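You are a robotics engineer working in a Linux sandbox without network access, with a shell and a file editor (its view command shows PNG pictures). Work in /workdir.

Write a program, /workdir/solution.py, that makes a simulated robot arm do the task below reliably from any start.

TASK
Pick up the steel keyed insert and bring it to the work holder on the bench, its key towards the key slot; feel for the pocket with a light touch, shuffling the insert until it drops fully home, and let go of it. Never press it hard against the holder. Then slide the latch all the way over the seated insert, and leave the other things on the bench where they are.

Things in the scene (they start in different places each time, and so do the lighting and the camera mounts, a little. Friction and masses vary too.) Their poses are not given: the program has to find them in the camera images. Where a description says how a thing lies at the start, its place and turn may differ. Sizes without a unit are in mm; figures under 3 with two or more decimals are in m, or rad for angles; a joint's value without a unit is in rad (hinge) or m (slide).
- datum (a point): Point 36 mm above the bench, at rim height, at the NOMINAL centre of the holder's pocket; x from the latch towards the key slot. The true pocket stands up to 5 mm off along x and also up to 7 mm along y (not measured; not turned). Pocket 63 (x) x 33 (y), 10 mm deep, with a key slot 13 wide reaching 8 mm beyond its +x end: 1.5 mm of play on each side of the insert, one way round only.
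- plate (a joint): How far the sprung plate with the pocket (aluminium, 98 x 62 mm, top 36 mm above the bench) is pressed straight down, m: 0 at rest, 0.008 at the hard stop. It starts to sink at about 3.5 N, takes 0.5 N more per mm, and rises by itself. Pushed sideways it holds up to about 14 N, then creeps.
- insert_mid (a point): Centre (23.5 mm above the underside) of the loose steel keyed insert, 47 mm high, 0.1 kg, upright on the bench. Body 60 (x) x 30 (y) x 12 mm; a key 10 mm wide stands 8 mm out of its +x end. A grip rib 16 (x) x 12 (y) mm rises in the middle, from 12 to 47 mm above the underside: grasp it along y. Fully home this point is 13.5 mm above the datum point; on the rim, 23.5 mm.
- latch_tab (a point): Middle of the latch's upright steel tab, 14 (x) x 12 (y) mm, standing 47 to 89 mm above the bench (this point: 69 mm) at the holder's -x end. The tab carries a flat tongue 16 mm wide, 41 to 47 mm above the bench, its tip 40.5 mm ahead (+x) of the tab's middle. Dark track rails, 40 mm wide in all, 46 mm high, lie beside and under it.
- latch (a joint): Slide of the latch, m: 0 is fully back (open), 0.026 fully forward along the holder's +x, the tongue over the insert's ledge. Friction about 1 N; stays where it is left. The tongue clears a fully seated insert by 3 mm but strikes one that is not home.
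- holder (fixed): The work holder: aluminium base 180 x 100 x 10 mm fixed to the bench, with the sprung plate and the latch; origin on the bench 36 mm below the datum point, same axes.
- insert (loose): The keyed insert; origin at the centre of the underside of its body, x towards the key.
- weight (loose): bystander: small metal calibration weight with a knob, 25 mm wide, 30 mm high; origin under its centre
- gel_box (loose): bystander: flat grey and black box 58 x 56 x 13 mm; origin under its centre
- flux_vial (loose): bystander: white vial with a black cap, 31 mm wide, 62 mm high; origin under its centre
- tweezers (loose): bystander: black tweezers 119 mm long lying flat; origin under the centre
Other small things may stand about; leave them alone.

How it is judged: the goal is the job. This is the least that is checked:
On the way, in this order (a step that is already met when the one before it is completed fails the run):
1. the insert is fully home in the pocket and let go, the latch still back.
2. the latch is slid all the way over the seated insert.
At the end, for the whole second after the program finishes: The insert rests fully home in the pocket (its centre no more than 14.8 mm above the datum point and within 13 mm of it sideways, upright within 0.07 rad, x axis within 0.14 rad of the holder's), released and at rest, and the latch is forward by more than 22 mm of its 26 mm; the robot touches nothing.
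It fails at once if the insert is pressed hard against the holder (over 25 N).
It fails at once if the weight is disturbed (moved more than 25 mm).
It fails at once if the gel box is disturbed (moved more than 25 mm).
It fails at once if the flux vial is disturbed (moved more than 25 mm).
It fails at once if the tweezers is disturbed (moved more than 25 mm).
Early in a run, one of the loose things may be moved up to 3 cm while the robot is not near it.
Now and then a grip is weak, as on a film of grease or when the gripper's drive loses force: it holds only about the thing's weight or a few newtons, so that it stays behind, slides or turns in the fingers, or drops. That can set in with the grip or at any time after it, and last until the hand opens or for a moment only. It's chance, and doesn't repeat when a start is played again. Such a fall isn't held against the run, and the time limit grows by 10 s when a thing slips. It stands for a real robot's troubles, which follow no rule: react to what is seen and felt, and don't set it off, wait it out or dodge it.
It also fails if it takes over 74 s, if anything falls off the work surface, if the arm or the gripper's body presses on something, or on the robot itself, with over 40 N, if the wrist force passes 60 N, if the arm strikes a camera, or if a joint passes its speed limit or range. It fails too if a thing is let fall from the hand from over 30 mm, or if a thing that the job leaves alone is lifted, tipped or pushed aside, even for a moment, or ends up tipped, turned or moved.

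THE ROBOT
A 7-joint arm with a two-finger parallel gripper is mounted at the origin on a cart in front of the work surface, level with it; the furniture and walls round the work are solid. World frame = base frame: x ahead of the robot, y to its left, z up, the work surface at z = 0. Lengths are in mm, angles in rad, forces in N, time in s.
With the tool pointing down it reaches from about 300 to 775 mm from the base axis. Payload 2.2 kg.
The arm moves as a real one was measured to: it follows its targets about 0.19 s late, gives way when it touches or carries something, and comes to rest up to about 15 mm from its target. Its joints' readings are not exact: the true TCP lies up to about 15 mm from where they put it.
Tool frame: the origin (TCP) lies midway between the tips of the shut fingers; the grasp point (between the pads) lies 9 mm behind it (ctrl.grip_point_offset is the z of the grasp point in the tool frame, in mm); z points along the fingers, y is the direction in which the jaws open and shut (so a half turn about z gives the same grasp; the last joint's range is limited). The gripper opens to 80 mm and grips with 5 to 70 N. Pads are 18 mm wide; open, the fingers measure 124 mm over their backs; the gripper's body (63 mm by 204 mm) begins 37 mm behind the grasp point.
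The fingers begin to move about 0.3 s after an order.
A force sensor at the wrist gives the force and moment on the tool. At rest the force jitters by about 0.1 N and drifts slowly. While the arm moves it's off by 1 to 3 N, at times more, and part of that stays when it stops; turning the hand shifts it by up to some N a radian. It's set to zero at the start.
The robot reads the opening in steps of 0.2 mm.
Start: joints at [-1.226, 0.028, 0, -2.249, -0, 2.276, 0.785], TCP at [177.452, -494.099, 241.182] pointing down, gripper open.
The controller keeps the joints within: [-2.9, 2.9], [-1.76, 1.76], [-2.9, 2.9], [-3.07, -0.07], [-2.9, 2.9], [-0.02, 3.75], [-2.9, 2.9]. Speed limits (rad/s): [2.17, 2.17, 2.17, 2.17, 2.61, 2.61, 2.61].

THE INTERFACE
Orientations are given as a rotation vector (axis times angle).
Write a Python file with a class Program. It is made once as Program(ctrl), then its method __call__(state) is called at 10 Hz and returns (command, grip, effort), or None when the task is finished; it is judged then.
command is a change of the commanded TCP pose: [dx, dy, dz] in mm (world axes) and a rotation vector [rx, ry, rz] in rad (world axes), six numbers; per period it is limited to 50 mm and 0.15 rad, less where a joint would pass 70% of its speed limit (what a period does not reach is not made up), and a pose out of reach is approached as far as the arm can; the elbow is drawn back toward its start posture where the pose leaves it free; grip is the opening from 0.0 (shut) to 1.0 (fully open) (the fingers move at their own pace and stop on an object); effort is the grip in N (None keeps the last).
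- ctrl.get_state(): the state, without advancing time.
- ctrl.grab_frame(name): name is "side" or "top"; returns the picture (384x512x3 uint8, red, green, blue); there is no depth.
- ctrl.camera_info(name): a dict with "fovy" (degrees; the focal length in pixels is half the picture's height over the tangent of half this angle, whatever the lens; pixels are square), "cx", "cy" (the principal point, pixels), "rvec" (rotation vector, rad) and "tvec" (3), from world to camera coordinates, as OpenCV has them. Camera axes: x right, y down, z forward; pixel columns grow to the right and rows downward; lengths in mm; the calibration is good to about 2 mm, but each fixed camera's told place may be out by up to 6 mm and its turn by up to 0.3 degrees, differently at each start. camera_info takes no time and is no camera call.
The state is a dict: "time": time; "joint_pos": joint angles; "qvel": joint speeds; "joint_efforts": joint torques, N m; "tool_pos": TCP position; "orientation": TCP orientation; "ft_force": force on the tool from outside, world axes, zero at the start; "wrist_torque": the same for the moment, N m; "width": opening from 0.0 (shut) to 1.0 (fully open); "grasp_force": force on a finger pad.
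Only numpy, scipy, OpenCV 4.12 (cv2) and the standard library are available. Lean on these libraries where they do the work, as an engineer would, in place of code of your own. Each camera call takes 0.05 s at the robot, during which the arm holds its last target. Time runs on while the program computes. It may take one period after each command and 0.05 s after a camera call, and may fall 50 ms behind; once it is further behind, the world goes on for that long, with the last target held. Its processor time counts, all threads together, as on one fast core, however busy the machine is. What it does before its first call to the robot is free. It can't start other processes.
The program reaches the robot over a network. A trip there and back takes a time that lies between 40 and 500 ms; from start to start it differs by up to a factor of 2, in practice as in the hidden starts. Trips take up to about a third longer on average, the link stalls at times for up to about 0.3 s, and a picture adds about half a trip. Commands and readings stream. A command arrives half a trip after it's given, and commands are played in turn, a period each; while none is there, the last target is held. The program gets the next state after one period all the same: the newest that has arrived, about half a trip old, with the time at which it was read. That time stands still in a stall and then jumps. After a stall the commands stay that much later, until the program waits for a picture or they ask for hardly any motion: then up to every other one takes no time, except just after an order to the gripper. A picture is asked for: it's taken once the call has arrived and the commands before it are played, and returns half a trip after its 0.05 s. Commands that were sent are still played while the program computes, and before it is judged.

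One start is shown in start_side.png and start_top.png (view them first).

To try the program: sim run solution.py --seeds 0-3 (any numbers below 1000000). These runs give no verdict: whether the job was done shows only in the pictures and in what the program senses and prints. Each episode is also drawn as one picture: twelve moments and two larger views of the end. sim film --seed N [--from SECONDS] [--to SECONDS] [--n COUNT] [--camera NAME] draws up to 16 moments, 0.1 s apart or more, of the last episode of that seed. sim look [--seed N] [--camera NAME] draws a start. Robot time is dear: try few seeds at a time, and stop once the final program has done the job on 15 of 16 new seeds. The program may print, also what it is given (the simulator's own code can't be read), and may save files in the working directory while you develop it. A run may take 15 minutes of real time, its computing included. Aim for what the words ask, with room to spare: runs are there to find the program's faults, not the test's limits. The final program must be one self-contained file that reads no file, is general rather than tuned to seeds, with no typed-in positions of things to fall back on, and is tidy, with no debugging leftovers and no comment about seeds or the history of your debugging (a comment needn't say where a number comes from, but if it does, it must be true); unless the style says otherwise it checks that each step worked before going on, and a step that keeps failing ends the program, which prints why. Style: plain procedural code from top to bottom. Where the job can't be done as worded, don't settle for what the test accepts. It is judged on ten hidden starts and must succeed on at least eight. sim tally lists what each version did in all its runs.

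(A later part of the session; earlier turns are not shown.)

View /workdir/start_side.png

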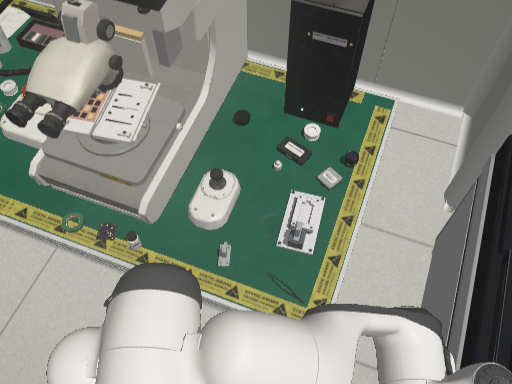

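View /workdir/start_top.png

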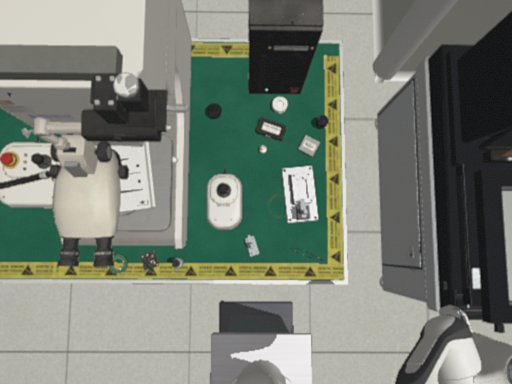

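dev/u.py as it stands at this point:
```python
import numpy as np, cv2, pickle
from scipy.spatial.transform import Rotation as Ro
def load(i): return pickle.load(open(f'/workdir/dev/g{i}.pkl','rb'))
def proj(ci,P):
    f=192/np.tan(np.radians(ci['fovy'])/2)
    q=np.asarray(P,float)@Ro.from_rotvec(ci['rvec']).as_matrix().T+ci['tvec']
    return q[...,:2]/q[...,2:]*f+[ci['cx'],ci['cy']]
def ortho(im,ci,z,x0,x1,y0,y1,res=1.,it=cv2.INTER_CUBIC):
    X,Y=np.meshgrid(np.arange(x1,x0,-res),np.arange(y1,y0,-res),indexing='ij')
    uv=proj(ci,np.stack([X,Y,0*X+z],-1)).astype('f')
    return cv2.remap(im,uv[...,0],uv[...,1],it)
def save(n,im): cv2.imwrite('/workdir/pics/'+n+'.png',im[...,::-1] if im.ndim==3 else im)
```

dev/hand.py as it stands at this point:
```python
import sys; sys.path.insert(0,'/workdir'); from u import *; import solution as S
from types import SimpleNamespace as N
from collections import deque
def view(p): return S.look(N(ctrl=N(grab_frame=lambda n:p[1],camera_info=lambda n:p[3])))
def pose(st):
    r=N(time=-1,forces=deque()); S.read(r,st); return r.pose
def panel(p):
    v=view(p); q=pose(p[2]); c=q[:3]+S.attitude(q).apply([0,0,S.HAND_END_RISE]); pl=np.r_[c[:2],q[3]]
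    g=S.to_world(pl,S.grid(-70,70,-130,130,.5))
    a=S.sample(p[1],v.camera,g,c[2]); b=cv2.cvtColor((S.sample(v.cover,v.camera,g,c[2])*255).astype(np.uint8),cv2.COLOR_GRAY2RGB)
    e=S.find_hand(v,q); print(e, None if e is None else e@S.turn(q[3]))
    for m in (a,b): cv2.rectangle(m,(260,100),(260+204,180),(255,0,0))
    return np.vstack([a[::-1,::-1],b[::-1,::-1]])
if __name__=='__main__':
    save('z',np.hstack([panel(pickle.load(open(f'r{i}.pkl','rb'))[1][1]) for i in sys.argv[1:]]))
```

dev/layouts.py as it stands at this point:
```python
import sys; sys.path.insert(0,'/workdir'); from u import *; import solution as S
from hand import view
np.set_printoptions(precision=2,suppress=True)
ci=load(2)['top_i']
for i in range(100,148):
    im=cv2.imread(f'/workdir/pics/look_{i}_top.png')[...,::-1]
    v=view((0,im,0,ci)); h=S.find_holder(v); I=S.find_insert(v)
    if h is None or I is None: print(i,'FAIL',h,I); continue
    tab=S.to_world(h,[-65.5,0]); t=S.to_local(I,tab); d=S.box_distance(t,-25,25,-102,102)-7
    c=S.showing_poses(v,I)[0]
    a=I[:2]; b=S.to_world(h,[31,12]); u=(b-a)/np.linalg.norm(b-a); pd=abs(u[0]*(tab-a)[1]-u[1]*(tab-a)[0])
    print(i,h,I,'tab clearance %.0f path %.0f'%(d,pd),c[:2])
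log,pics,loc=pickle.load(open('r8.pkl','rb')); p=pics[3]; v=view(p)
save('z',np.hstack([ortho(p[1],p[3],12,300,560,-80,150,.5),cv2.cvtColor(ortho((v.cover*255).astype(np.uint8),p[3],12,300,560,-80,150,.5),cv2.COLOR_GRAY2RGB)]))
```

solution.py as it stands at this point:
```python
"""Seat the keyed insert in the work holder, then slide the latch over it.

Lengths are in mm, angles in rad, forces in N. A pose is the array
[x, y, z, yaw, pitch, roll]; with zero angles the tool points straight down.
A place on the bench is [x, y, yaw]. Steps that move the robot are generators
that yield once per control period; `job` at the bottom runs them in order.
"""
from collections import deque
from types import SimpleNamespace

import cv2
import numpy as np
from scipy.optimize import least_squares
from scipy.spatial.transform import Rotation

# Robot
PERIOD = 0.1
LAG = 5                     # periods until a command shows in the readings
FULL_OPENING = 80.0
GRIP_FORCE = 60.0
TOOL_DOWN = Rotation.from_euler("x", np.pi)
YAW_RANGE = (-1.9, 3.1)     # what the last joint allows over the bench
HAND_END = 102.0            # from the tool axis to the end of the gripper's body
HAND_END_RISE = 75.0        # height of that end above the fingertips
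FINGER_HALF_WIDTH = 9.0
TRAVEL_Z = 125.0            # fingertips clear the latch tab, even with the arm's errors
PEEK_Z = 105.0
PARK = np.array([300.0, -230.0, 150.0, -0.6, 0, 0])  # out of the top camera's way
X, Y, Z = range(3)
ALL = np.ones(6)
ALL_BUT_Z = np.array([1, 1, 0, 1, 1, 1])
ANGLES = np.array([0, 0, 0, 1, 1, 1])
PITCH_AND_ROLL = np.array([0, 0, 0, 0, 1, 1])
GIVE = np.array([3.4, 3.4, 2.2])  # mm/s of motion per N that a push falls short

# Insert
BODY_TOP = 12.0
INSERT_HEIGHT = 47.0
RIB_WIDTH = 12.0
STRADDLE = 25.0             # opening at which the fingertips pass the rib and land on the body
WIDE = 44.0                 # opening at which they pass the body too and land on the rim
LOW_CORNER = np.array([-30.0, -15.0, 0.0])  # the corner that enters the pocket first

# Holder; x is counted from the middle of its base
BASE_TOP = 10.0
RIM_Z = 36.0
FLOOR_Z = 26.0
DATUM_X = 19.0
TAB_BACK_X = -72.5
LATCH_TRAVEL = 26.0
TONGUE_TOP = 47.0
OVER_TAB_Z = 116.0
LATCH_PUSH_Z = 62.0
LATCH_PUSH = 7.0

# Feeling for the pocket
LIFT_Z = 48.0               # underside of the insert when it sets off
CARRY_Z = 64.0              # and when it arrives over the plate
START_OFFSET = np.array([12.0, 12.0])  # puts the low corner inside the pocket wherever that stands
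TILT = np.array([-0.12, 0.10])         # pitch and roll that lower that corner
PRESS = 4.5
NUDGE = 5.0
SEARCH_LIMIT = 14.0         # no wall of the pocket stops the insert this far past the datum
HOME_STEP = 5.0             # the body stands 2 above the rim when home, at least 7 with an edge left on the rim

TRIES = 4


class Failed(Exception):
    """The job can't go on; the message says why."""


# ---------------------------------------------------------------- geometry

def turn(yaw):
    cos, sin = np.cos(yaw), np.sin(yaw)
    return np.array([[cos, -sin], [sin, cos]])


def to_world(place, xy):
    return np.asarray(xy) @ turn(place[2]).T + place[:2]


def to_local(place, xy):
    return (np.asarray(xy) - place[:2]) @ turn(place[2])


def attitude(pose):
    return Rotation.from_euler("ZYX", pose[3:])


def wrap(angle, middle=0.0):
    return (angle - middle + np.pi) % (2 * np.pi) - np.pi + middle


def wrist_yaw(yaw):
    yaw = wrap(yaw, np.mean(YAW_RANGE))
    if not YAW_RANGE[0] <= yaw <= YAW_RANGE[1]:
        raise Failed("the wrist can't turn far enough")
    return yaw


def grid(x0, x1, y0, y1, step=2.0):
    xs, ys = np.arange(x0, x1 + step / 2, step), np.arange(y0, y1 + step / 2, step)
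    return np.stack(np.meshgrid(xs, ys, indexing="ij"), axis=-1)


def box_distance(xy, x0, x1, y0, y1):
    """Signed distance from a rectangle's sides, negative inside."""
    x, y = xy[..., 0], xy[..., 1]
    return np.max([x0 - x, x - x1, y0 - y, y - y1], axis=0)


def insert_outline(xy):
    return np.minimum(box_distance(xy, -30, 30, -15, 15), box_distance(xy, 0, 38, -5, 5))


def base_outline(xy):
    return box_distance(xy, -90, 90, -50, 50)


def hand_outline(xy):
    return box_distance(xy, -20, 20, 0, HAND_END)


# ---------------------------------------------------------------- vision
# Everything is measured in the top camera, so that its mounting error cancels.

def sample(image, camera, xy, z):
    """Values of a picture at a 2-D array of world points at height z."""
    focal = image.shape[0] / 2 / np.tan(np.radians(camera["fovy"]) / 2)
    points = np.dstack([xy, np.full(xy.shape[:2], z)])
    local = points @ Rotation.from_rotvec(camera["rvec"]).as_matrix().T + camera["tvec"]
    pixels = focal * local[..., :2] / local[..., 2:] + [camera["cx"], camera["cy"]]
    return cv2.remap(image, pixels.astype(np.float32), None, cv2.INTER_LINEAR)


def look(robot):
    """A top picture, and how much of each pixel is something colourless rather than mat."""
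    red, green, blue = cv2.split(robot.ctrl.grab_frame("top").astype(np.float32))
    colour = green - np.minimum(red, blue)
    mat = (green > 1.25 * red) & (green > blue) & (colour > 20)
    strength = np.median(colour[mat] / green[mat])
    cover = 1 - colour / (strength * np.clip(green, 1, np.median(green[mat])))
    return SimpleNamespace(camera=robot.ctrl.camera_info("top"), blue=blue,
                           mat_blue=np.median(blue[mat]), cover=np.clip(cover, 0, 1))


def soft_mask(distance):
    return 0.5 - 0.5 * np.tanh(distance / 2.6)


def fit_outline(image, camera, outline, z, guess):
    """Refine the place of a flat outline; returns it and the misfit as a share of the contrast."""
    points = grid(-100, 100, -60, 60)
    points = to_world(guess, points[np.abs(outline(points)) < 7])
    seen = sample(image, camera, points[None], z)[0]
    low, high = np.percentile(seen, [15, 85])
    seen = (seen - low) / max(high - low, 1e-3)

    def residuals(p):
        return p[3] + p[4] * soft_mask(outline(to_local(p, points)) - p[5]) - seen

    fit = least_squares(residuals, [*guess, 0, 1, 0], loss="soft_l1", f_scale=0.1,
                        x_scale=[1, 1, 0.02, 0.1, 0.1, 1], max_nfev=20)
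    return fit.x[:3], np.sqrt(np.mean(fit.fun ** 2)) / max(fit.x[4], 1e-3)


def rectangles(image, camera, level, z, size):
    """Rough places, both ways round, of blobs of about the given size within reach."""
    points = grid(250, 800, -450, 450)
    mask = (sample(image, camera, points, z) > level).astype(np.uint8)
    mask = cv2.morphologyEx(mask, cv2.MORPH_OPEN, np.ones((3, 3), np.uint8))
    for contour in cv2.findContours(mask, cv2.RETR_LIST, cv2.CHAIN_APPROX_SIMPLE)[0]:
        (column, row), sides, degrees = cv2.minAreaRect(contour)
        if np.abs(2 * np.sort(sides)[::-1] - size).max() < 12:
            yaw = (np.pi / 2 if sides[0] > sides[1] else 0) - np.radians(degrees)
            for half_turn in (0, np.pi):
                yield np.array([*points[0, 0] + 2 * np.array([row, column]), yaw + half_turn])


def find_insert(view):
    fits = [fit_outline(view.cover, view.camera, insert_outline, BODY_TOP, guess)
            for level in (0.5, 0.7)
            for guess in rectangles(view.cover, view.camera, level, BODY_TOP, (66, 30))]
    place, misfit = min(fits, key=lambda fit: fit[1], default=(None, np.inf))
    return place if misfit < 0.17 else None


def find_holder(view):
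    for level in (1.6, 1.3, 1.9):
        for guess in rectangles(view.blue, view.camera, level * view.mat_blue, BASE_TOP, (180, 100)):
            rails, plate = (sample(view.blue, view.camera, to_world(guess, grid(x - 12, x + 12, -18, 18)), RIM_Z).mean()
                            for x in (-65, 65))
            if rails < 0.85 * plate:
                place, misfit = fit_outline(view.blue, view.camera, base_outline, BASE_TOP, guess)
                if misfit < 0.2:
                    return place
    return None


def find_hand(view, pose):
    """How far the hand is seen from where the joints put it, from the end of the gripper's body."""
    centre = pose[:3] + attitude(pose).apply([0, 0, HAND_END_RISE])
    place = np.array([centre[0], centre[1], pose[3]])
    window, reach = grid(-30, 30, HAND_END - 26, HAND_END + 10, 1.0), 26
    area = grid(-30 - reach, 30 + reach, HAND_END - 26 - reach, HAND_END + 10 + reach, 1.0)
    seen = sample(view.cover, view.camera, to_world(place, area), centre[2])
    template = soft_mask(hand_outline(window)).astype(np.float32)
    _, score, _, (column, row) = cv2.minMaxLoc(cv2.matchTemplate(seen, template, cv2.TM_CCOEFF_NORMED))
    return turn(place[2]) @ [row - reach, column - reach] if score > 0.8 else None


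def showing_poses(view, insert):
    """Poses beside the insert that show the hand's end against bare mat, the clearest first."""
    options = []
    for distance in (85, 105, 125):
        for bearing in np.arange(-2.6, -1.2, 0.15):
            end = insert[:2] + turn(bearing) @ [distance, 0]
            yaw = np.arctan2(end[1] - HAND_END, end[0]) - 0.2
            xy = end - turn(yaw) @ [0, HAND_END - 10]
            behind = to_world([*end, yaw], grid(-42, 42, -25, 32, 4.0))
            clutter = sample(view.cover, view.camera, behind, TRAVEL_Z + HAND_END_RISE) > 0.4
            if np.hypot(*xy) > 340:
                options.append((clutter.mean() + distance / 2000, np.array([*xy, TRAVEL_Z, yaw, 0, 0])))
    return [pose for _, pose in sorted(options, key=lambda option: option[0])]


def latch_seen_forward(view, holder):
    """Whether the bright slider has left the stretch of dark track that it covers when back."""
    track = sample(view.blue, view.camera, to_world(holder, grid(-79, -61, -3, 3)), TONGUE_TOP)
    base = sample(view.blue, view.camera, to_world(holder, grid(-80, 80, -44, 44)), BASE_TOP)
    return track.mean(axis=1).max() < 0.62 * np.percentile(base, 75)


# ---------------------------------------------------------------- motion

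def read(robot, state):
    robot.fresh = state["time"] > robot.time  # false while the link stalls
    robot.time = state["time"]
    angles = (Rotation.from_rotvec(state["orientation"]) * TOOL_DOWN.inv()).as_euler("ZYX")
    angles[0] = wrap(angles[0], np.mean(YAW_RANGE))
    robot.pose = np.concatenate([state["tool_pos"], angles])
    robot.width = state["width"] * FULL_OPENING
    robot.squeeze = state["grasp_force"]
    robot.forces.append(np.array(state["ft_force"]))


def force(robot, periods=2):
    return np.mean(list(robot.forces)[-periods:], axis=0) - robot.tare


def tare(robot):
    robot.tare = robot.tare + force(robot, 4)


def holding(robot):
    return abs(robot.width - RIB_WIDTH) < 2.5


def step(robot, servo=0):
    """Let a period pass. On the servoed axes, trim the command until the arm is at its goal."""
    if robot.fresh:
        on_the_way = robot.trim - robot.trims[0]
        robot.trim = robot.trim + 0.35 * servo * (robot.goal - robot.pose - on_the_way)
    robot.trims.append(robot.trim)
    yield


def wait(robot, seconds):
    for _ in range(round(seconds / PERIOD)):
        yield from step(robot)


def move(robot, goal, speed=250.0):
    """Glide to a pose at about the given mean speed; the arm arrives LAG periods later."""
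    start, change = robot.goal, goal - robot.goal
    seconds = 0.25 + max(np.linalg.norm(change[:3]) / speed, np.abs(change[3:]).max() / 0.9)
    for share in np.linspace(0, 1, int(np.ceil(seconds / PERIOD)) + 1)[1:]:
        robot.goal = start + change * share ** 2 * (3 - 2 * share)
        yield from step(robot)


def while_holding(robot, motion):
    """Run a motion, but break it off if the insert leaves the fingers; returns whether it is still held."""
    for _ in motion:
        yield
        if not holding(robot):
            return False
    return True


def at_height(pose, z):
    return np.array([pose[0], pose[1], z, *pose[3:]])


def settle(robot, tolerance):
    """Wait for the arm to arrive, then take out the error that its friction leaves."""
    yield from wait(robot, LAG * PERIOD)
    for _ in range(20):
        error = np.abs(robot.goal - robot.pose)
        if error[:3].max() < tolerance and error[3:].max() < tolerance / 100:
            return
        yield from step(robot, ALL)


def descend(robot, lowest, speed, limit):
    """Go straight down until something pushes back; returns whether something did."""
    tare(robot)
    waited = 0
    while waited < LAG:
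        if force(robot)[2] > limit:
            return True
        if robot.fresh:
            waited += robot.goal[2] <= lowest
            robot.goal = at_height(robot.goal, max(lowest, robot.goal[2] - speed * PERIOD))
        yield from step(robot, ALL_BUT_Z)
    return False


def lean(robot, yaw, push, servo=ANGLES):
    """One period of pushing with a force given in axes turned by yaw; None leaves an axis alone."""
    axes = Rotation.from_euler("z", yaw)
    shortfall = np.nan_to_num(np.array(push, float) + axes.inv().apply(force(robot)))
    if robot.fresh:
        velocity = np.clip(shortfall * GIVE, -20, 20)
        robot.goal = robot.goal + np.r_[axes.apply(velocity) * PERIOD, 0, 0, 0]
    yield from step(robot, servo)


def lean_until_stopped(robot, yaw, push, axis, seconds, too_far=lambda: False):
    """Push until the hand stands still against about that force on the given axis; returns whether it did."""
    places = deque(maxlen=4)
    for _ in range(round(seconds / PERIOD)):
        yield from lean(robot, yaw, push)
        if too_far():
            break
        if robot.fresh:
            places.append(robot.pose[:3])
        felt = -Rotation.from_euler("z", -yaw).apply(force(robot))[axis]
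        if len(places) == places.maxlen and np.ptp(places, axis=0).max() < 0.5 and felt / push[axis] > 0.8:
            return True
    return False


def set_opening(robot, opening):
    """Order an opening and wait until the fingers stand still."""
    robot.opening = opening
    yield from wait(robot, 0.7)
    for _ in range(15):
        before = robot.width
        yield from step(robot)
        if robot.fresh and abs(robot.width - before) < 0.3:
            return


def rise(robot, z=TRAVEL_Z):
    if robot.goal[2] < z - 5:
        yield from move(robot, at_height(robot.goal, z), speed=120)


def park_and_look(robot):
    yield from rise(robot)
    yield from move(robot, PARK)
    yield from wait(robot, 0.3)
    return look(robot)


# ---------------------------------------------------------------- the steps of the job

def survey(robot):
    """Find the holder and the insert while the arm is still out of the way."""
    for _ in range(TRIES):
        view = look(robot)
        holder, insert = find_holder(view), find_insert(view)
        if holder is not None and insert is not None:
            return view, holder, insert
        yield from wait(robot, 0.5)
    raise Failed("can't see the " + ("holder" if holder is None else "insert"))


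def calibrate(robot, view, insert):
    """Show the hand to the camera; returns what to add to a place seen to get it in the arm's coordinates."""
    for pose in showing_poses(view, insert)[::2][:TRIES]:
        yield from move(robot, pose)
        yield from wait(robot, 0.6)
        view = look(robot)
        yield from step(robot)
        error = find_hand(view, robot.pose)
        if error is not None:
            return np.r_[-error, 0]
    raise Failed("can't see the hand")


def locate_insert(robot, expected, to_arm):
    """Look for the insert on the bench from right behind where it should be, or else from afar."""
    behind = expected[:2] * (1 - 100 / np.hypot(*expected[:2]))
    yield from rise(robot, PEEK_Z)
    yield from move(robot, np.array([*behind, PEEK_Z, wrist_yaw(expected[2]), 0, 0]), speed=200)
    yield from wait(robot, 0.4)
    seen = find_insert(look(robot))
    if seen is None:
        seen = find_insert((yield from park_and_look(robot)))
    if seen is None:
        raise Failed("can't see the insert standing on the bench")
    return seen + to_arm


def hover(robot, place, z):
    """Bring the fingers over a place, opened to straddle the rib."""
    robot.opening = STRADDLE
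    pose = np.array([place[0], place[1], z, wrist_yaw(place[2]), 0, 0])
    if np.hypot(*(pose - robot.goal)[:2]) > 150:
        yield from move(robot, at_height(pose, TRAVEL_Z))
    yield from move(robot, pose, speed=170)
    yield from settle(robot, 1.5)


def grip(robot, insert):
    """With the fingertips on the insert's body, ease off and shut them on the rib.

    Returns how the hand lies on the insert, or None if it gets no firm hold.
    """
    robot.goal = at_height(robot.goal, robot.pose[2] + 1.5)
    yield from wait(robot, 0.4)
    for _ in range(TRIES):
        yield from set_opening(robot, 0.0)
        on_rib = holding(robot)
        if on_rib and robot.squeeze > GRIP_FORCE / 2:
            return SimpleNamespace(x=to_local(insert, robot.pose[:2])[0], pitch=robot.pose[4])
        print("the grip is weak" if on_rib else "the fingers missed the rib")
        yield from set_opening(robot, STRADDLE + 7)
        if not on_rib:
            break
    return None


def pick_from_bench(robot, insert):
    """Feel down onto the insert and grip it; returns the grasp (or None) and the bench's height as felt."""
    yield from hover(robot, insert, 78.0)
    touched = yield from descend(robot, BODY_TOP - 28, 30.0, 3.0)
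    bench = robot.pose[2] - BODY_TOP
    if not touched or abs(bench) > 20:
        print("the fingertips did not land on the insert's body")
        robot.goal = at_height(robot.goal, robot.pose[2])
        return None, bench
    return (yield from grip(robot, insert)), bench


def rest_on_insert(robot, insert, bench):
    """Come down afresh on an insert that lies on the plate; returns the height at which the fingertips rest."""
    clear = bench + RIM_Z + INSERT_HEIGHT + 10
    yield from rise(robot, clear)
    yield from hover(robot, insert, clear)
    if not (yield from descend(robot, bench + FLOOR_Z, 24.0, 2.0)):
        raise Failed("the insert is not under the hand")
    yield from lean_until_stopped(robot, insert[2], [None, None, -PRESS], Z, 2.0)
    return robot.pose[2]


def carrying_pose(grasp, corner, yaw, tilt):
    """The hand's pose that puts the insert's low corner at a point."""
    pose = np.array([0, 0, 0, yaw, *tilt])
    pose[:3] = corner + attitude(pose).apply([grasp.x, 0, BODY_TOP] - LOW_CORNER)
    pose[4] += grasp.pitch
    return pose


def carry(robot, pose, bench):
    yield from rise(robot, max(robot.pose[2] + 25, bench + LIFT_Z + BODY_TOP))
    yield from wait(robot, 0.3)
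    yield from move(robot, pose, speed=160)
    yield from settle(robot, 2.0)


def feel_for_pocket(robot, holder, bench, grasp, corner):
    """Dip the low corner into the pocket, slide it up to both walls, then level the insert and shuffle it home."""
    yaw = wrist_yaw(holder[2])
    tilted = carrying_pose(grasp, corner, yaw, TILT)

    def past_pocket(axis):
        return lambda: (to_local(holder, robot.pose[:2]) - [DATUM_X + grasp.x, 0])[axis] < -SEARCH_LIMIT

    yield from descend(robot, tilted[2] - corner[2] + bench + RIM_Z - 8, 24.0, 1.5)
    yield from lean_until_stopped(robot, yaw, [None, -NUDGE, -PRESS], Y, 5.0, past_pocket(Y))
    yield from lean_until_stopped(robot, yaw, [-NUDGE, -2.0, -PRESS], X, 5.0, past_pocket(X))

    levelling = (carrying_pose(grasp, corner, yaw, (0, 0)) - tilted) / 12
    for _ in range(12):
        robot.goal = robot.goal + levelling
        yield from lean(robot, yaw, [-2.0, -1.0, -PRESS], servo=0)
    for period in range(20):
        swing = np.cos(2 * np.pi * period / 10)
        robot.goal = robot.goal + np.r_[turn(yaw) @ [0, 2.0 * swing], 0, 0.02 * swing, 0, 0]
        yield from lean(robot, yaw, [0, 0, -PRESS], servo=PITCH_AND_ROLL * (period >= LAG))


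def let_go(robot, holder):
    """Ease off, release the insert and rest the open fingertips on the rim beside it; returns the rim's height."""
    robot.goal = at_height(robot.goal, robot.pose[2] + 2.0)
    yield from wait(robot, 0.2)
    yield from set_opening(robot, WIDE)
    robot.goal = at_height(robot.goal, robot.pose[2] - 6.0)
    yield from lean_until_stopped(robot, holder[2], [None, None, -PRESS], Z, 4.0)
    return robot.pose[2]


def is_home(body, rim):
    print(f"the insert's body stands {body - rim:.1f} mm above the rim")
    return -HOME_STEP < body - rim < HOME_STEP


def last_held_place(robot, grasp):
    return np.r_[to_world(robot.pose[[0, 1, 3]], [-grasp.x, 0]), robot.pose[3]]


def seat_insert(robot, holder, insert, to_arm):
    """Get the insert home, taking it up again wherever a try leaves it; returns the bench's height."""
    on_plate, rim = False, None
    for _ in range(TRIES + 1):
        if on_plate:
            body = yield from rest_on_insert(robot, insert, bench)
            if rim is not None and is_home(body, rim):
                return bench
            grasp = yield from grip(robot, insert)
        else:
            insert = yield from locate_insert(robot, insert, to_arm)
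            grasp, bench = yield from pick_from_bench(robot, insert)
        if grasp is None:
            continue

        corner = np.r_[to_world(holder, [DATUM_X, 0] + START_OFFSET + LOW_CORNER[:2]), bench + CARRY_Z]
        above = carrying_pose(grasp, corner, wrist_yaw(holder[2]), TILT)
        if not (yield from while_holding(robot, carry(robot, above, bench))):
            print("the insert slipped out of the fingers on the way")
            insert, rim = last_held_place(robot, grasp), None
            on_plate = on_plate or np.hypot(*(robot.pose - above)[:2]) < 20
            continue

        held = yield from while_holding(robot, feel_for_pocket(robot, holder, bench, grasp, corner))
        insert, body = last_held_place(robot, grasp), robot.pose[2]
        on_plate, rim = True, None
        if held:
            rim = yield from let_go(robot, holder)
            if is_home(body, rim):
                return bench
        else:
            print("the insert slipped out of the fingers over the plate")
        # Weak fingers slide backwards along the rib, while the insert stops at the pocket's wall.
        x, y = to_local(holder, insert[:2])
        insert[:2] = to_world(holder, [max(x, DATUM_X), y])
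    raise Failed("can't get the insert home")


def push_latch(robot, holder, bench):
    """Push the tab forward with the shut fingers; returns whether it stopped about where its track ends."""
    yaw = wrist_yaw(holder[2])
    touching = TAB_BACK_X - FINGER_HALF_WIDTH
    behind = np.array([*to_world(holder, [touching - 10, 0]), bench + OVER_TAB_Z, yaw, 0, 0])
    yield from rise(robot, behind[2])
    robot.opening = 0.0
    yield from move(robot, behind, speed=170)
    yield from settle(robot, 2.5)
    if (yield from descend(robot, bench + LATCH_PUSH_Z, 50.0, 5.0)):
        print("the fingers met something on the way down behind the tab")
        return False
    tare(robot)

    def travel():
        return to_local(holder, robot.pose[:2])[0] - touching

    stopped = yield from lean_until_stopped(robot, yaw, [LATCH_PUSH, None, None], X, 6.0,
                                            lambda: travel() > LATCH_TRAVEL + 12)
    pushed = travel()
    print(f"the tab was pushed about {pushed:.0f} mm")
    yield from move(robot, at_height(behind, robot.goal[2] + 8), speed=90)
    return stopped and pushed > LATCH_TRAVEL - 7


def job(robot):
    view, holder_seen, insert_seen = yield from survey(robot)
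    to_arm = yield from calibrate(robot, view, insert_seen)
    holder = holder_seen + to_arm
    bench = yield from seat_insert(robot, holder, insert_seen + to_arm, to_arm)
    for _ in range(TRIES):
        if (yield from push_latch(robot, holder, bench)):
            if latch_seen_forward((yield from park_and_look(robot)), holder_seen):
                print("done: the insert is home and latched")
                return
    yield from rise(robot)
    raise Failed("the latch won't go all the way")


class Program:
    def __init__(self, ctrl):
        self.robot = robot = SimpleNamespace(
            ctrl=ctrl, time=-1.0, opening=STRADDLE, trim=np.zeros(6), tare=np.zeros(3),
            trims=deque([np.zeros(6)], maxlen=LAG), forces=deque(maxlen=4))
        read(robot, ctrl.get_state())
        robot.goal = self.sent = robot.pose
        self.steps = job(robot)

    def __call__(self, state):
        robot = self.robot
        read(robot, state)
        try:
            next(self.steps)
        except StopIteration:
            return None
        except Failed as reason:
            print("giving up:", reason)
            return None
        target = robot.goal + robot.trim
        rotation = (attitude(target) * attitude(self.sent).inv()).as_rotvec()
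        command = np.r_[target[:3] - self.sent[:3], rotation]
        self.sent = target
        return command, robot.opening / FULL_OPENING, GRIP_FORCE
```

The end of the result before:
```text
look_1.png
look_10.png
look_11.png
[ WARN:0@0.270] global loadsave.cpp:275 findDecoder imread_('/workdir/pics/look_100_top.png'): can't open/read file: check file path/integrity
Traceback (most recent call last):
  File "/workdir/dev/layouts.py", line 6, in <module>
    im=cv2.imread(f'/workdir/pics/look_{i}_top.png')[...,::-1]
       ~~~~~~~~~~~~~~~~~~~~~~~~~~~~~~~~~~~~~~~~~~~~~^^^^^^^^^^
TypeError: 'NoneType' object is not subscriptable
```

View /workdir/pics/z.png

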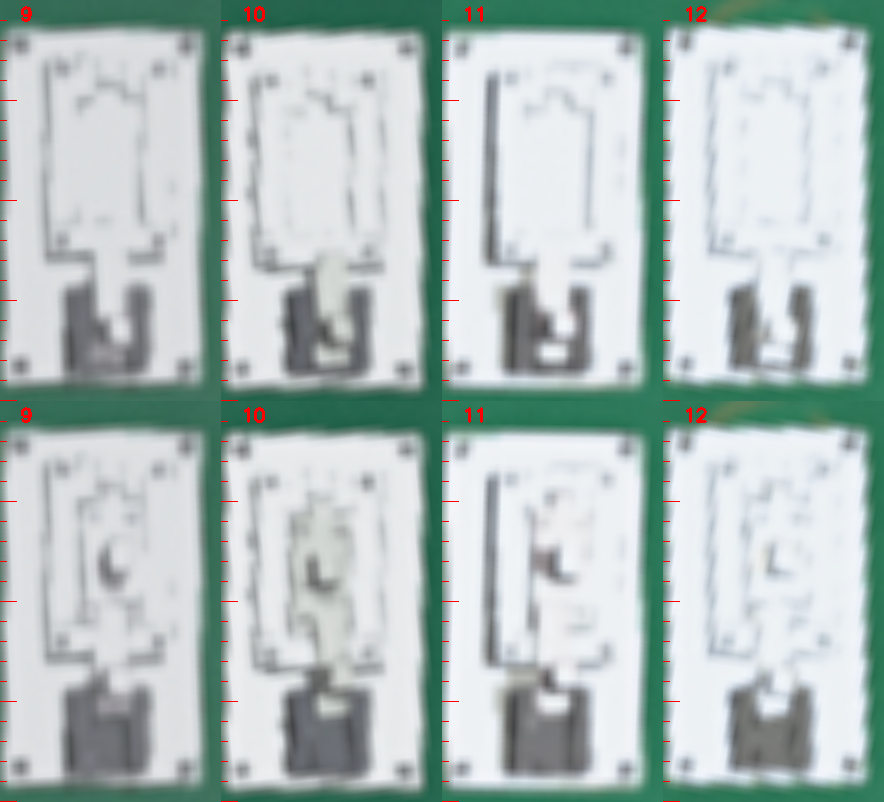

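```bash
cd /workdir; ls pics | grep -c look; cd dev; sed -i 's/look_{i}_top.png/look_{i-98}.png/' layouts.py; python3 layouts.py
```

```text
49
100 [ 616.28 -150.36   -0.2 ] [429.35 135.95   0.34] tab clearance 189 path 72 [365.95 -28.97]
101 [ 597.62 -136.13    0.02] [433.11 130.     0.45] tab clearance 175 path 85 [405.04 -42.01]
102 [ 595.4  -170.99   -0.06] [461.34  42.12  -0.38] tab clearance 109 path 79 [ 392.79 -119.75]
103 [ 560.7  -157.08    0.16] [453.06  80.64  -0.23] tab clearance 123 path 94 [403.37 -87.1 ]
104 [ 588.9  -127.58   -0.15] [437.44  56.23  -0.39] tab clearance 114 path 65 [ 409.47 -109.17]
105 [ 558.71 -112.1     0.03] [438.83  92.23   0.02] tab clearance 99 path 85 [417.16 -76.15]
106 FAIL None [404.41 154.22   0.43]
107 [ 527.93 -102.42   -0.13] [442.78  60.26  -0.49] tab clearance 59 path 77 [353.98 -92.59]
108 [567.58 -84.14  -0.09] [446.71  27.7   -0.19] tab clearance 43 path 57 [ 363.   -127.87]
109 [494.71 -59.03  -0.09] [413.83  57.85   0.41] tab clearance -1 path 70 [ 321.21 -115.54]
110 [ 549.52 -113.88   -0.02] [476.92  42.87  -0.08] tab clearance 46 path 85 [369.88 -93.41]
111 [ 576.69 -126.01    0.13] [443.31  -0.5   -0.  ] tab clearance 36 path 73 [ 366.92 -157.43]
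112 [ 537.99 -102.36   -0.2 ] [460.79  22.05  -0.42] tab clearance 26 path 66 [ 340.05 -132.96]
113 [590.93 -82.96   0.02] [466.65  44.47   0.13] tab clearance 26 path 69 [ 386.93 -113.42]
114 [ 520.84 -118.68    0.08] [431.56  61.88  -0.45] tab clearance 70 path 89 [ 417.72 -101.32]
115 [ 573.36 -178.39    0.15] [423.69  79.16  -0.42] tab clearance 154 path 91 [399.06 -87.89]
116 [583.07 -62.87   0.18] [480.63  38.66  -0.41] tab clearance 48 path 74 [367.2  -87.72]
117 FAIL None [478.22   1.69   0.41]
118 [587.12 -97.47  -0.14] [503.38  57.15  -0.41] tab clearance 44 path 75 [400.19 -80.97]
119 [ 588.05 -138.74   -0.13] [439.06  66.23  -0.5 ] tab clearance 136 path 71 [ 412.85 -100.07]
120 [ 612.74 -122.33    0.08] [439.08 106.91  -0.6 ] tab clearance 190 path 82 [406.75 -63.52]
121 [ 553.5  -151.01    0.05] [487.23  53.53   0.38] tab clearance 84 path 93 [390.24 -92.53]
122 [ 610.98 -122.48   -0.1 ] [439.35 113.01  -0.46] tab clearance 165 path 74 [371.34 -50.3 ]
123 [ 561.11 -171.25   -0.16] [476.35  71.5   -0.  ] tab clearance 124 path 86 [401.81 -89.04]
124 [ 599.16 -116.49    0.13] [484.62  23.33  -0.17] tab clearance 42 path 80 [ 382.24 -119.87]
125 [ 577.4  -176.06   -0.16] [483.17  35.48  -0.  ] tab clearance 92 path 81 [ 402.82 -122.07]
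126 [515.06 -60.17   0.23] [486.13  74.66   0.27] tab clearance 42 path 97 [379.98 -54.91]
127 [ 540.94 -144.07    0.18] [476.18  23.94   0.49] tab clearance 52 path 94 [ 373.42 -119.05]
128 [ 618.08 -106.69   -0.01] [531.09  42.3    0.34] tab clearance 38 path 80 [420.55 -85.44]
129 [ 570.36 -127.75    0.15] [434.7   89.82  -0.41] tab clearance 124 path 89 [399.04 -79.21]
130 [ 624.19 -163.57   -0.01] [461.94  71.54   0.03] tab clearance 128 path 80 [424.19 -96.52]
131 [ 540.49 -111.73   -0.17] [488.31  29.47   0.29] tab clearance 17 path 80 [373.56 -96.24]
132 FAIL None [462.31  96.02   0.09]
133 [ 558.71 -144.18    0.06] [436.57  59.69   0.32] tab clearance 106 path 85 [ 369.72 -103.12]
134 [ 616.8  -194.27    0.13] [416.93  33.45   0.1 ] tab clearance 139 path 82 [ 384.12 -129.25]
135 [ 532.53 -125.13    0.2 ] [441.8  118.35  -0.09] tab clearance 144 path 96 [386.4  -49.63]
136 [583.74 -97.1   -0.08] [451.48  56.85  -0.01] tab clearance 39 path 67 [ 373.12 -101.78]
137 [ 627.6  -107.58    0.08] [454.95  25.6    0.23] tab clearance 50 path 65 [ 409.44 -138.31]
138 [590.81 -74.18   0.19] [462.18  51.8   -0.23] tab clearance 62 path 77 [ 372.85 -100.77]
139 [ 509.51 -152.26   -0.21] [407.79  92.92  -0.68] tab clearance 142 path 80 [385.02 -74.98]
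140 [ 627.71 -112.43   -0.13] [444.98  35.39  -0.56] tab clearance 142 path 52 [ 400.46 -129.1 ]
141 [573.53 -90.82  -0.14] [432.74  71.71   0.09] tab clearance 50 path 64 [367.89 -92.15]
142 [572.23 -76.06   0.2 ] [445.77  61.14  -0.14] tab clearance 51 path 81 [357.29 -91.88]
143 [ 564.84 -108.7     0.08] [504.32  34.83  -0.41] tab clearance 29 path 89 [ 378.79 -112.58]
144 [ 628.3  -114.22   -0.16] [446.61  61.77  -0.19] tab clearance 114 path 57 [ 406.52 -105.14]
145 [ 631.23 -162.83   -0.15] [528.21  28.26  -0.2 ] tab clearance 61 path 77 [ 421.09 -107.99]
146 [ 560.39 -167.03   -0.05] [445.98  48.01   0.56] tab clearance 97 path 83 [ 377.58 -113.96]
147 [ 516.17 -151.02   -0.08] [428.73  75.94  -0.59] tab clearance 110 path 87 [403.75 -90.95]
```

```bash
cd /workdir/dev; python3 -c "
import sys; sys.path.insert(0,'/workdir'); from u import *; import solution as S
from hand import view
ci=load(2)['top_i']; L=[]
for i in (106,117,132,109,131):
    im=cv2.imread(f'/workdir/pics/look_{i-98}.png')[...,::-1]; L.append(ortho(im,ci,10,300,800,-300,200,1.4))
    v=view((0,im,0,ci)); print(i,v.mat_blue,[[round(S.fit_outline(v.blue,ci,S.base_outline,10,g)[1],2) for g in S.rectangles(v.blue,ci,l*v.mat_blue,10,(180,100))] for l in (1.3,1.6,1.9)])
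save('z2',np.hstack(L))
"
```

View /workdir/pics/z2.png

View /workdir/pics/z.png

```text
106 80.0 [[np.float64(0.28), np.float64(0.28)], [np.float64(0.3), np.float64(0.3)], [np.float64(0.3), np.float64(0.3), np.float64(0.44), np.float64(0.44)]]
117 80.0 [[np.float64(0.22), np.float64(0.22)], [np.float64(0.22), np.float64(0.22)], [np.float64(0.48), np.float64(0.48), np.float64(0.25), np.float64(0.25)]]
132 80.0 [[np.float64(0.23), np.float64(0.23)], [np.float64(0.46), np.float64(0.46), np.float64(0.23), np.float64(0.23)], [np.float64(0.46), np.float64(0.46), np.float64(0.24), np.float64(0.24)]]
109 84.0 [[np.float64(0.1), np.float64(0.1)], [np.float64(0.46), np.float64(0.46), np.float64(0.1), np.float64(0.1)], [np.float64(0.46), np.float64(0.46), np.float64(0.1), np.float64(0.1)]]
131 74.0 [[np.float64(0.15), np.float64(0.15)], [np.float64(0.47), np.float64(0.47), np.float64(0.16), np.float64(0.16)], [np.float64(0.47), np.float64(0.47), np.float64(0.16), np.float64(0.16)]]
```

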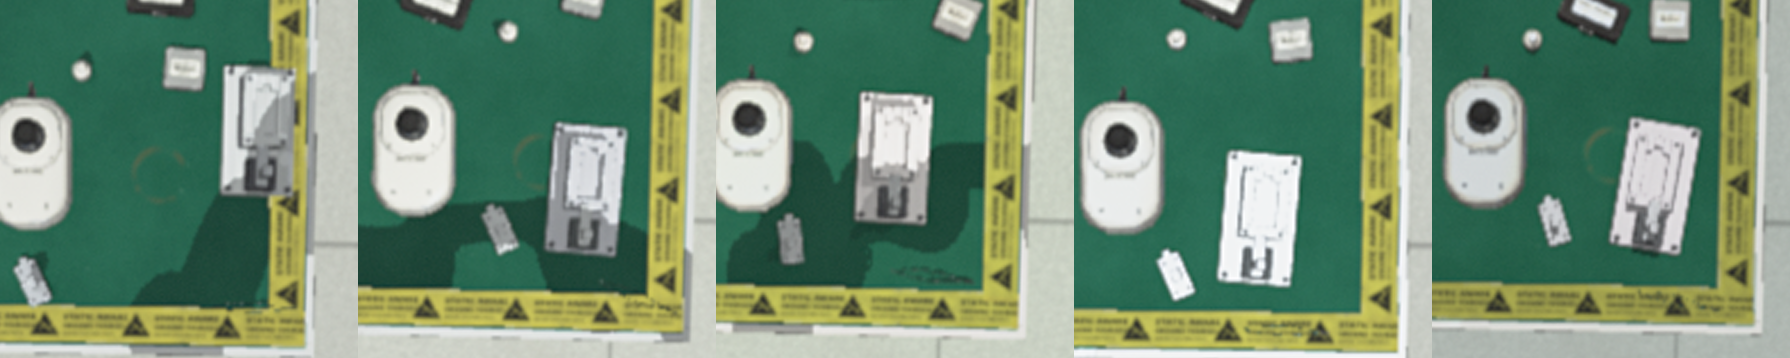

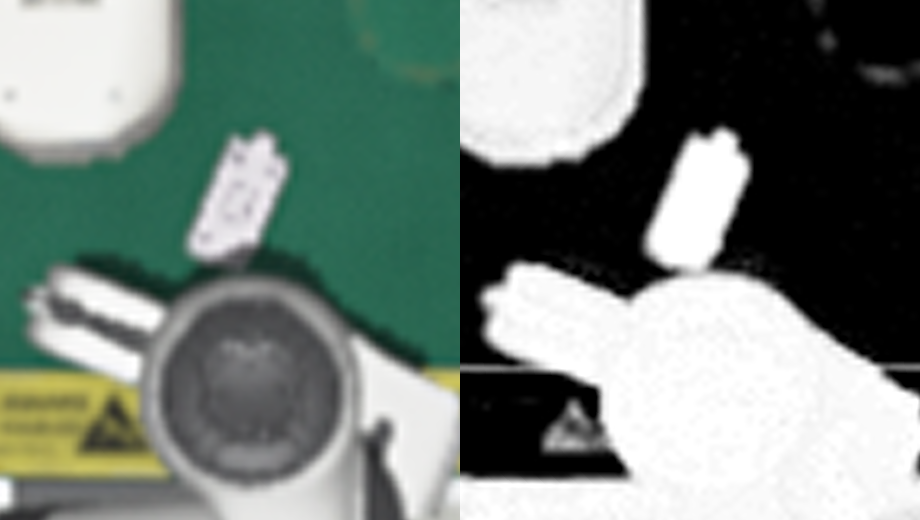

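```bash
cd /workdir; python3 - <<'E'
s=open('solution.py').read()
def rep(a,b):
    global s
    assert s.count(a)==1,a
    s=s.replace(a,b)
def between(a,b,new):
    global s
    s=s[:s.index(a)]+new+s[s.index(b):]
between('def sample(','def find_hand','''def sample(image, camera, xy, z):
    """Values of a picture at a 2-D array of world points at height z."""
    focal = image.shape[0] / 2 / np.tan(np.radians(camera["fovy"]) / 2)
    points = np.dstack([xy, np.full(xy.shape[:2], z)])
    local = points @ Rotation.from_rotvec(camera["rvec"]).as_matrix().T + camera["tvec"]
    pixels = focal * local[..., :2] / local[..., 2:] + [camera["cx"], camera["cy"]]
    return cv2.remap(image, pixels.astype(np.float32), None, cv2.INTER_LINEAR)


def look(robot):
    """A top picture: its brightness, and how much of each pixel a grey thing covers, lit or in shadow."""
    red, green, blue = cv2.split(robot.ctrl.grab_frame("top").astype(np.float32))
    colour = green - np.minimum(red, blue)
    mat = (green > 1.25 * red) & (green > blue) & (colour > 20)
    saturation = np.median(colour[mat] / green[mat])
    cover = 1 - colour / (saturation * np.clip(green, 1, np.median(green[mat])))
    return SimpleNamespace(camera=robot.ctrl.camera_info("top"), brightness=green, cover=np.clip(cover, 0, 1))


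def soft_mask(distance):
    return 0.5 - 0.5 * np.tanh(distance / 2.6)


def rough_place(view, outline, z, radius, yaws):
    """The place within reach where cover inside the outline most exceeds cover just outside it."""
    points = grid(280, 790, -400, 400, 4.0)
    cover = sample(view.cover, view.camera, points, z)
    around = grid(-radius, radius, -radius, radius, 4.0)
    best = (-np.inf, None)
    for yaw in yaws:
        distance = outline(around @ turn(yaw))
        inside, outside = (distance < 0) & (distance > -16), (distance > 0) & (distance < 8)
        scores = cv2.filter2D(cover, -1, inside / inside.sum() - outside / outside.sum())
        _, score, _, (column, row) = cv2.minMaxLoc(scores)
        if score > best[0]:
            best = (score, np.r_[points[row, column], yaw])
    return best[1]


def fit_outline(view, outline, z, guess):
    """Refine the place of a flat outline; returns it and the misfit as a share of the contrast."""
    points = grid(-100, 100, -60, 60)
    points = to_world(guess, points[np.abs(outline(points)) < 7])
    seen = sample(view.cover, view.camera, points[None], z)[0]

    def residuals(p):
        background, contrast, growth = p[3:]
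        return background + contrast * soft_mask(outline(to_local(p, points)) - growth) - seen

    fit = least_squares(residuals, [*guess, 0, 1, 0], loss="soft_l1", f_scale=0.1,
                        x_scale=[1, 1, 0.02, 0.1, 0.1, 1], max_nfev=20)
    return fit.x[:3], np.abs(fit.fun).mean() / max(fit.x[4], 1e-3)


def find_insert(view):
    guess = rough_place(view, insert_outline, BODY_TOP, 48, np.linspace(-np.pi, np.pi, 32, endpoint=False))
    turned_round = np.r_[to_world(guess, [4, 0]), guess[2] + np.pi]
    place, misfit = min((fit_outline(view, insert_outline, BODY_TOP, start) for start in (guess, turned_round)),
                        key=lambda fit: fit[1])
    return place if misfit < 0.13 else None


def find_holder(view):
    guess = rough_place(view, base_outline, BASE_TOP, 116, np.linspace(-np.pi / 2, np.pi / 2, 36, endpoint=False))
    place, misfit = fit_outline(view, base_outline, BASE_TOP, guess)

    def darkness(x):
        """How much darker the middle of the base is than its margins: the rails make it so."""
        across = sample(view.brightness, view.camera, to_world(place, grid(x - 12, x + 12, -42, 42)), RIM_Z)
        return np.median(across[:, np.r_[:7, -7:0]]) / np.median(across[:, 12:-12])

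    if darkness(65) > darkness(-65):
        place[2] += np.pi
    return place if misfit < 0.15 else None


''')
between('def latch_seen_forward','# ---------------------------------------------------------------- motion','''def latch_seen_forward(view, holder):
    """Whether the bright slider has left the stretch of dark track that it covers when back."""
    left, middle, right = (
        sample(view.brightness, view.camera, to_world(holder, grid(-79, -61, y - 2, y + 2)), TONGUE_TOP).mean(axis=1)
        for y in (13, 0, -13))
    return np.max(middle / np.maximum(left, right)) < 1.25


''')
rep('''    tare(robot)
    waited = 0
''','''    tare(robot)
    robot.goal = at_height(robot.goal, robot.goal[Z] + robot.trim[Z])
    robot.trim = robot.trim * ALL_BUT_Z
    waited = 0
''')
rep('''def set_opening(''','''def ease_off(robot):
    """Stop pressing down; the arm's friction keeps the hand about where it is."""
    robot.goal = at_height(robot.goal, robot.pose[Z] + 2.5)
    yield from wait(robot, 0.3)


def set_opening(''')
rep('''    robot.goal = at_height(robot.goal, robot.pose[2] + 1.5)
    yield from wait(robot, 0.4)
''','''    yield from ease_off(robot)
''')
rep('''    robot.goal = at_height(robot.goal, robot.pose[2] + 2.0)
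    yield from wait(robot, 0.2)
''','''    yield from ease_off(robot)
''')
rep('''        robot.goal = at_height(robot.goal, robot.pose[2])
''','''        yield from ease_off(robot)
''')
rep('HOME_STEP = 5.0 ','HOME_STEP = 4.0 ')
open('solution.py','w').write(s)
E
cd dev; cat > layouts.py <<'E'
import sys,time; sys.path.insert(0,'/workdir'); from u import *; import solution as S
from hand import view
np.set_printoptions(precision=2,suppress=True)
ci=load(2)['top_i']; fo=S.fit_outline; M=[]
def f(*a): r=fo(*a); M.append(round(float(r[1]),3)); return r
S.fit_outline=f; L=[]
for i in range(100,148):
    im=cv2.imread(f'/workdir/pics/look_{i-98}.png')[...,::-1]; M.clear(); t=time.process_time()
    v=view((0,im,0,ci)); h=S.find_holder(v); I=S.find_insert(v); t=time.process_time()-t
    if h is None or I is None: print(i,'FAIL',h,I,M); continue
    def lr(v):
        l,m,r=(S.sample(v.brightness,v.camera,S.to_world(h,S.grid(-79,-61,y-2,y+2)),47).mean(1) for y in (13,0,-13)); return round(float(np.max(m/np.maximum(l,r))),2)
    print(i,h,I,M,'latch',lr(v),'%.2f s'%t)
    o=S.sample(im,ci,S.to_world(I,S.grid(-90,90,-140,170,1.5)),58)[::-1,::-1].copy(); cv2.rectangle(o,(45,45),(45+136,75),(255,0,0)); cv2.putText(o,str(i),(2,12),0,.45,(255,0,0)); L.append(o)
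L+=[L[0]*0]*(48-len(L)); save('z',np.vstack([np.hstack(L[k:k+8]) for k in range(0,48,8)]))
for i in range(4,13):
    log,pics,loc=pickle.load(open(f'r{i}.pkl','rb')); M.clear(); h=S.find_holder(view(pics[0])); 
    r=[S.find_insert(view(p)) is not None for p in pics]; print(i,h,r,M,lr(view(pics[0])),lr(view(pics[-1])))
E
python3 layouts.py
```

View /workdir/pics/z.png

```text
100 [ 615.14 -149.46   -0.21] [429.3  135.92   0.33] [0.066, 0.043, 0.106] latch 1.65 0.20 s
101 [ 597.26 -134.78    0.02] [433.2  130.03   0.45] [0.046, 0.051, 0.11] latch 2.14 0.24 s
102 [ 594.13 -170.31   -0.06] [785.75  66.45  -0.36] [0.072, 111.921, 0.057] latch 1.51 0.23 s
103 [ 560.67 -156.55    0.16] [453.05  80.65  -0.24] [0.069, 0.053, 0.115] latch 2.0 0.20 s
104 [ 588.37 -127.22   -0.15] [437.35  56.28  -0.39] [0.044, 0.049, 0.112] latch 1.71 0.21 s
105 [ 558.48 -111.83    0.03] [438.92  92.22   0.02] [0.052, 0.06, 0.12] latch 1.85 0.21 s
106 [ 616.15 -160.05   -0.03] [844.87   4.65   1.5 ] [0.089, 0.051, 0.068] latch 2.07 0.23 s
107 [ 527.04 -102.11   -0.13] [442.84  60.21  -0.5 ] [0.04, 0.048, 0.119] latch 2.03 0.20 s
108 [567.19 -84.08  -0.09] [446.66  27.66  -0.19] [0.058, 0.056, 0.124] latch 1.89 0.21 s
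109 [494.59 -58.72  -0.09] [413.82  57.86   0.41] [0.05, 0.048, 0.102] latch 2.14 0.21 s
110 [ 547.67 -115.61   -0.02] [477.    42.88  -0.07] [0.051, 0.059, 0.117] latch 2.11 0.22 s
111 [ 578.3  -124.49    0.14] [443.22  -0.55  -0.  ] [0.041, 0.037, 0.109] latch 1.85 0.21 s
112 [ 537.81 -102.44   -0.2 ] [460.72  22.03  -0.43] [0.042, 0.051, 0.109] latch 2.02 0.22 s
113 [590.46 -82.74   0.02] [466.68  44.48   0.12] [0.052, 0.047, 0.111] latch 1.83 0.22 s
114 [ 520.48 -118.47    0.08] [431.51  61.9   -0.45] [0.044, 0.046, 0.113] latch 1.73 0.25 s
115 [ 573.09 -178.07    0.15] [423.84  79.11  -0.42] [0.073, 0.06, 0.131] latch 1.64 0.23 s
116 [582.57 -62.67   0.17] [480.57  38.68  -0.41] [0.051, 0.048, 0.108] latch 1.68 0.23 s
117 [ 535.   -117.38   -0.08] [478.31   1.72   0.41] [0.047, 0.054, 0.113] latch 2.05 0.23 s
118 [586.89 -97.14  -0.14] [503.36  57.12  -0.42] [0.045, 0.045, 0.11] latch 1.93 0.23 s
119 [ 587.63 -137.98   -0.13] [439.04  66.26  -0.5 ] [0.051, 0.048, 0.113] latch 1.99 0.23 s
120 [ 612.17 -121.8     0.08] [439.15 106.88  -0.6 ] [0.054, 0.052, 0.113] latch 1.89 0.23 s
121 [ 553.58 -150.31    0.04] [487.28  53.58   0.39] [0.088, 0.047, 0.107] latch 1.65 0.21 s
122 [ 610.6  -122.27   -0.1 ] [439.26 113.04  -0.47] [0.057, 0.054, 0.12] latch 1.77 0.22 s
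123 [ 559.24 -171.24   -0.15] [476.59  71.53   0.  ] [0.073, 0.056, 0.121] latch 2.28 0.25 s
124 [ 598.72 -116.35    0.13] [484.68  23.33  -0.17] [0.051, 0.047, 0.111] latch 1.88 0.23 s
125 [ 576.87 -175.     -0.16] [483.23  35.48  -0.  ] [0.064, 0.056, 0.119] latch 1.89 0.22 s
126 [514.89 -60.17   0.23] [486.12  74.63   0.28] [0.043, 0.048, 0.113] latch 2.01 0.23 s
127 [ 540.67 -143.63    0.18] [476.1   23.91   0.49] [0.057, 0.045, 0.11] latch 1.94 0.23 s
128 [ 618.13 -106.1    -0.02] [530.97  42.24   0.33] [0.051, 0.043, 0.113] latch 1.8 0.23 s
129 [ 569.22 -127.25    0.15] [434.7   89.82  -0.41] [0.043, 0.045, 0.106] latch 1.18 0.22 s
130 FAIL [ 623.41 -162.43   -0.01] None [0.062, 0.172, 0.172]
131 [ 539.82 -111.35   -0.17] [488.31  29.49   0.29] [0.037, 0.041, 0.106] latch 1.47 0.20 s
132 [578.76 -47.25  -0.05] [462.21  96.     0.09] [0.044, 0.049, 0.113] latch 1.81 0.21 s
133 [ 558.08 -142.11    0.06] [436.63  59.7    0.32] [0.051, 0.051, 0.115] latch 1.87 0.21 s
134 [ 616.5  -193.12    0.13] [803.81 -89.29   1.49] [0.057, 0.075, 0.084] latch 2.13 0.22 s
135 [ 532.5  -127.03    0.19] [791.42  11.64   4.68] [0.081, 0.143, 0.129] latch 1.76 0.22 s
136 [583.   -96.75  -0.08] [451.7   56.87  -0.02] [0.079, 0.064, 0.123] latch 1.55 0.22 s
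137 [ 627.03 -107.33    0.08] [454.96  25.53   0.23] [0.043, 0.05, 0.112] latch 2.1 0.21 s
138 [590.59 -73.91   0.19] [810.01  -2.69   1.41] [0.057, 0.057, 0.077] latch 1.8 0.23 s
139 [ 509.89 -151.61   -0.21] [407.79  92.93  -0.67] [0.049, 0.039, 0.104] latch 1.86 0.24 s
140 [ 625.82 -112.1    -0.13] [445.02  35.35  -0.56] [0.05, 0.051, 0.109] latch 1.43 0.22 s
141 [572.21 -90.54  -0.14] [433.    71.73   0.08] [0.041, 0.06, 0.112] latch 1.54 0.23 s
142 [571.7 -75.9   0.2] [445.73  61.15  -0.14] [0.046, 0.054, 0.109] latch 1.95 0.22 s
143 [ 564.76 -108.54    0.08] [504.25  34.85  -0.41] [0.049, 0.047, 0.109] latch 2.03 0.23 s
144 [ 627.6  -114.04   -0.16] [446.64  61.78  -0.19] [0.049, 0.052, 0.114] latch 1.68 0.23 s
145 [ 630.68 -162.05   -0.15] [528.17  28.24  -0.2 ] [0.053, 0.047, 0.121] latch 2.33 0.23 s
146 [ 558.55 -165.66   -0.05] [446.13  48.12   0.56] [0.069, 0.058, 0.122] latch 1.01 0.21 s
147 [ 515.91 -149.97   -0.08] [811.56  15.2    1.44] [0.052, 0.068, 0.087] latch 2.37 0.23 s
4 [ 574.1  -171.18   -0.21] [True, True, True, False] [0.055, 0.054, 0.118, 0.054, 0.118, 0.053, 0.112, 0.168, 0.167] 1.98 1.04
5 [ 550.74 -116.19    0.2 ] [True, True, True, True] [0.046, 0.049, 0.114, 0.044, 0.102, 0.044, 0.102, 0.069, 0.07] 1.63 1.04
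6 [ 538.56 -103.46   -0.18] [True, True, True, False] [0.049, 0.047, 0.118, 0.055, 0.125, 0.055, 0.124, 0.152, 0.167] 1.97 1.07
7 [ 600.15 -175.18   -0.19] [True, True, True, False] [0.052, 0.046, 0.114, 0.046, 0.113, 0.044, 0.115, 0.183, 0.164] 1.86 1.05
8 [ 518.68 -159.68    0.07] [True, True, True, True, True, True, True, True] [0.05, 0.038, 0.106, 0.048, 0.107, 0.047, 0.105, 0.078, 0.063, 0.049, 0.107, 0.078, 0.063, 0.038, 0.103, 0.076, 0.061] 2.02 1.03
9 [ 504.82 -133.12   -0.03] [True, True, True, False] [0.049, 0.051, 0.108, 0.06, 0.114, 0.06, 0.114, 0.183, 0.163] 1.38 1.02
10 [ 578.61 -113.85   -0.12] [True, True, True, False] [0.041, 0.046, 0.111, 0.046, 0.111, 0.045, 0.113, 0.138, 0.142] 1.9 1.07
11 [ 571.26 -132.98   -0.  ] [True, True, True, False] [0.053, 0.055, 0.117, 0.055, 0.118, 0.086, 0.137, 0.169, 0.169] 2.12 1.04
12 [489.71 -69.7    0.13] [True, True, True, True] [0.049, 0.049, 0.107, 0.053, 0.112, 0.053, 0.112, 0.076, 0.069] 1.97 1.1
```

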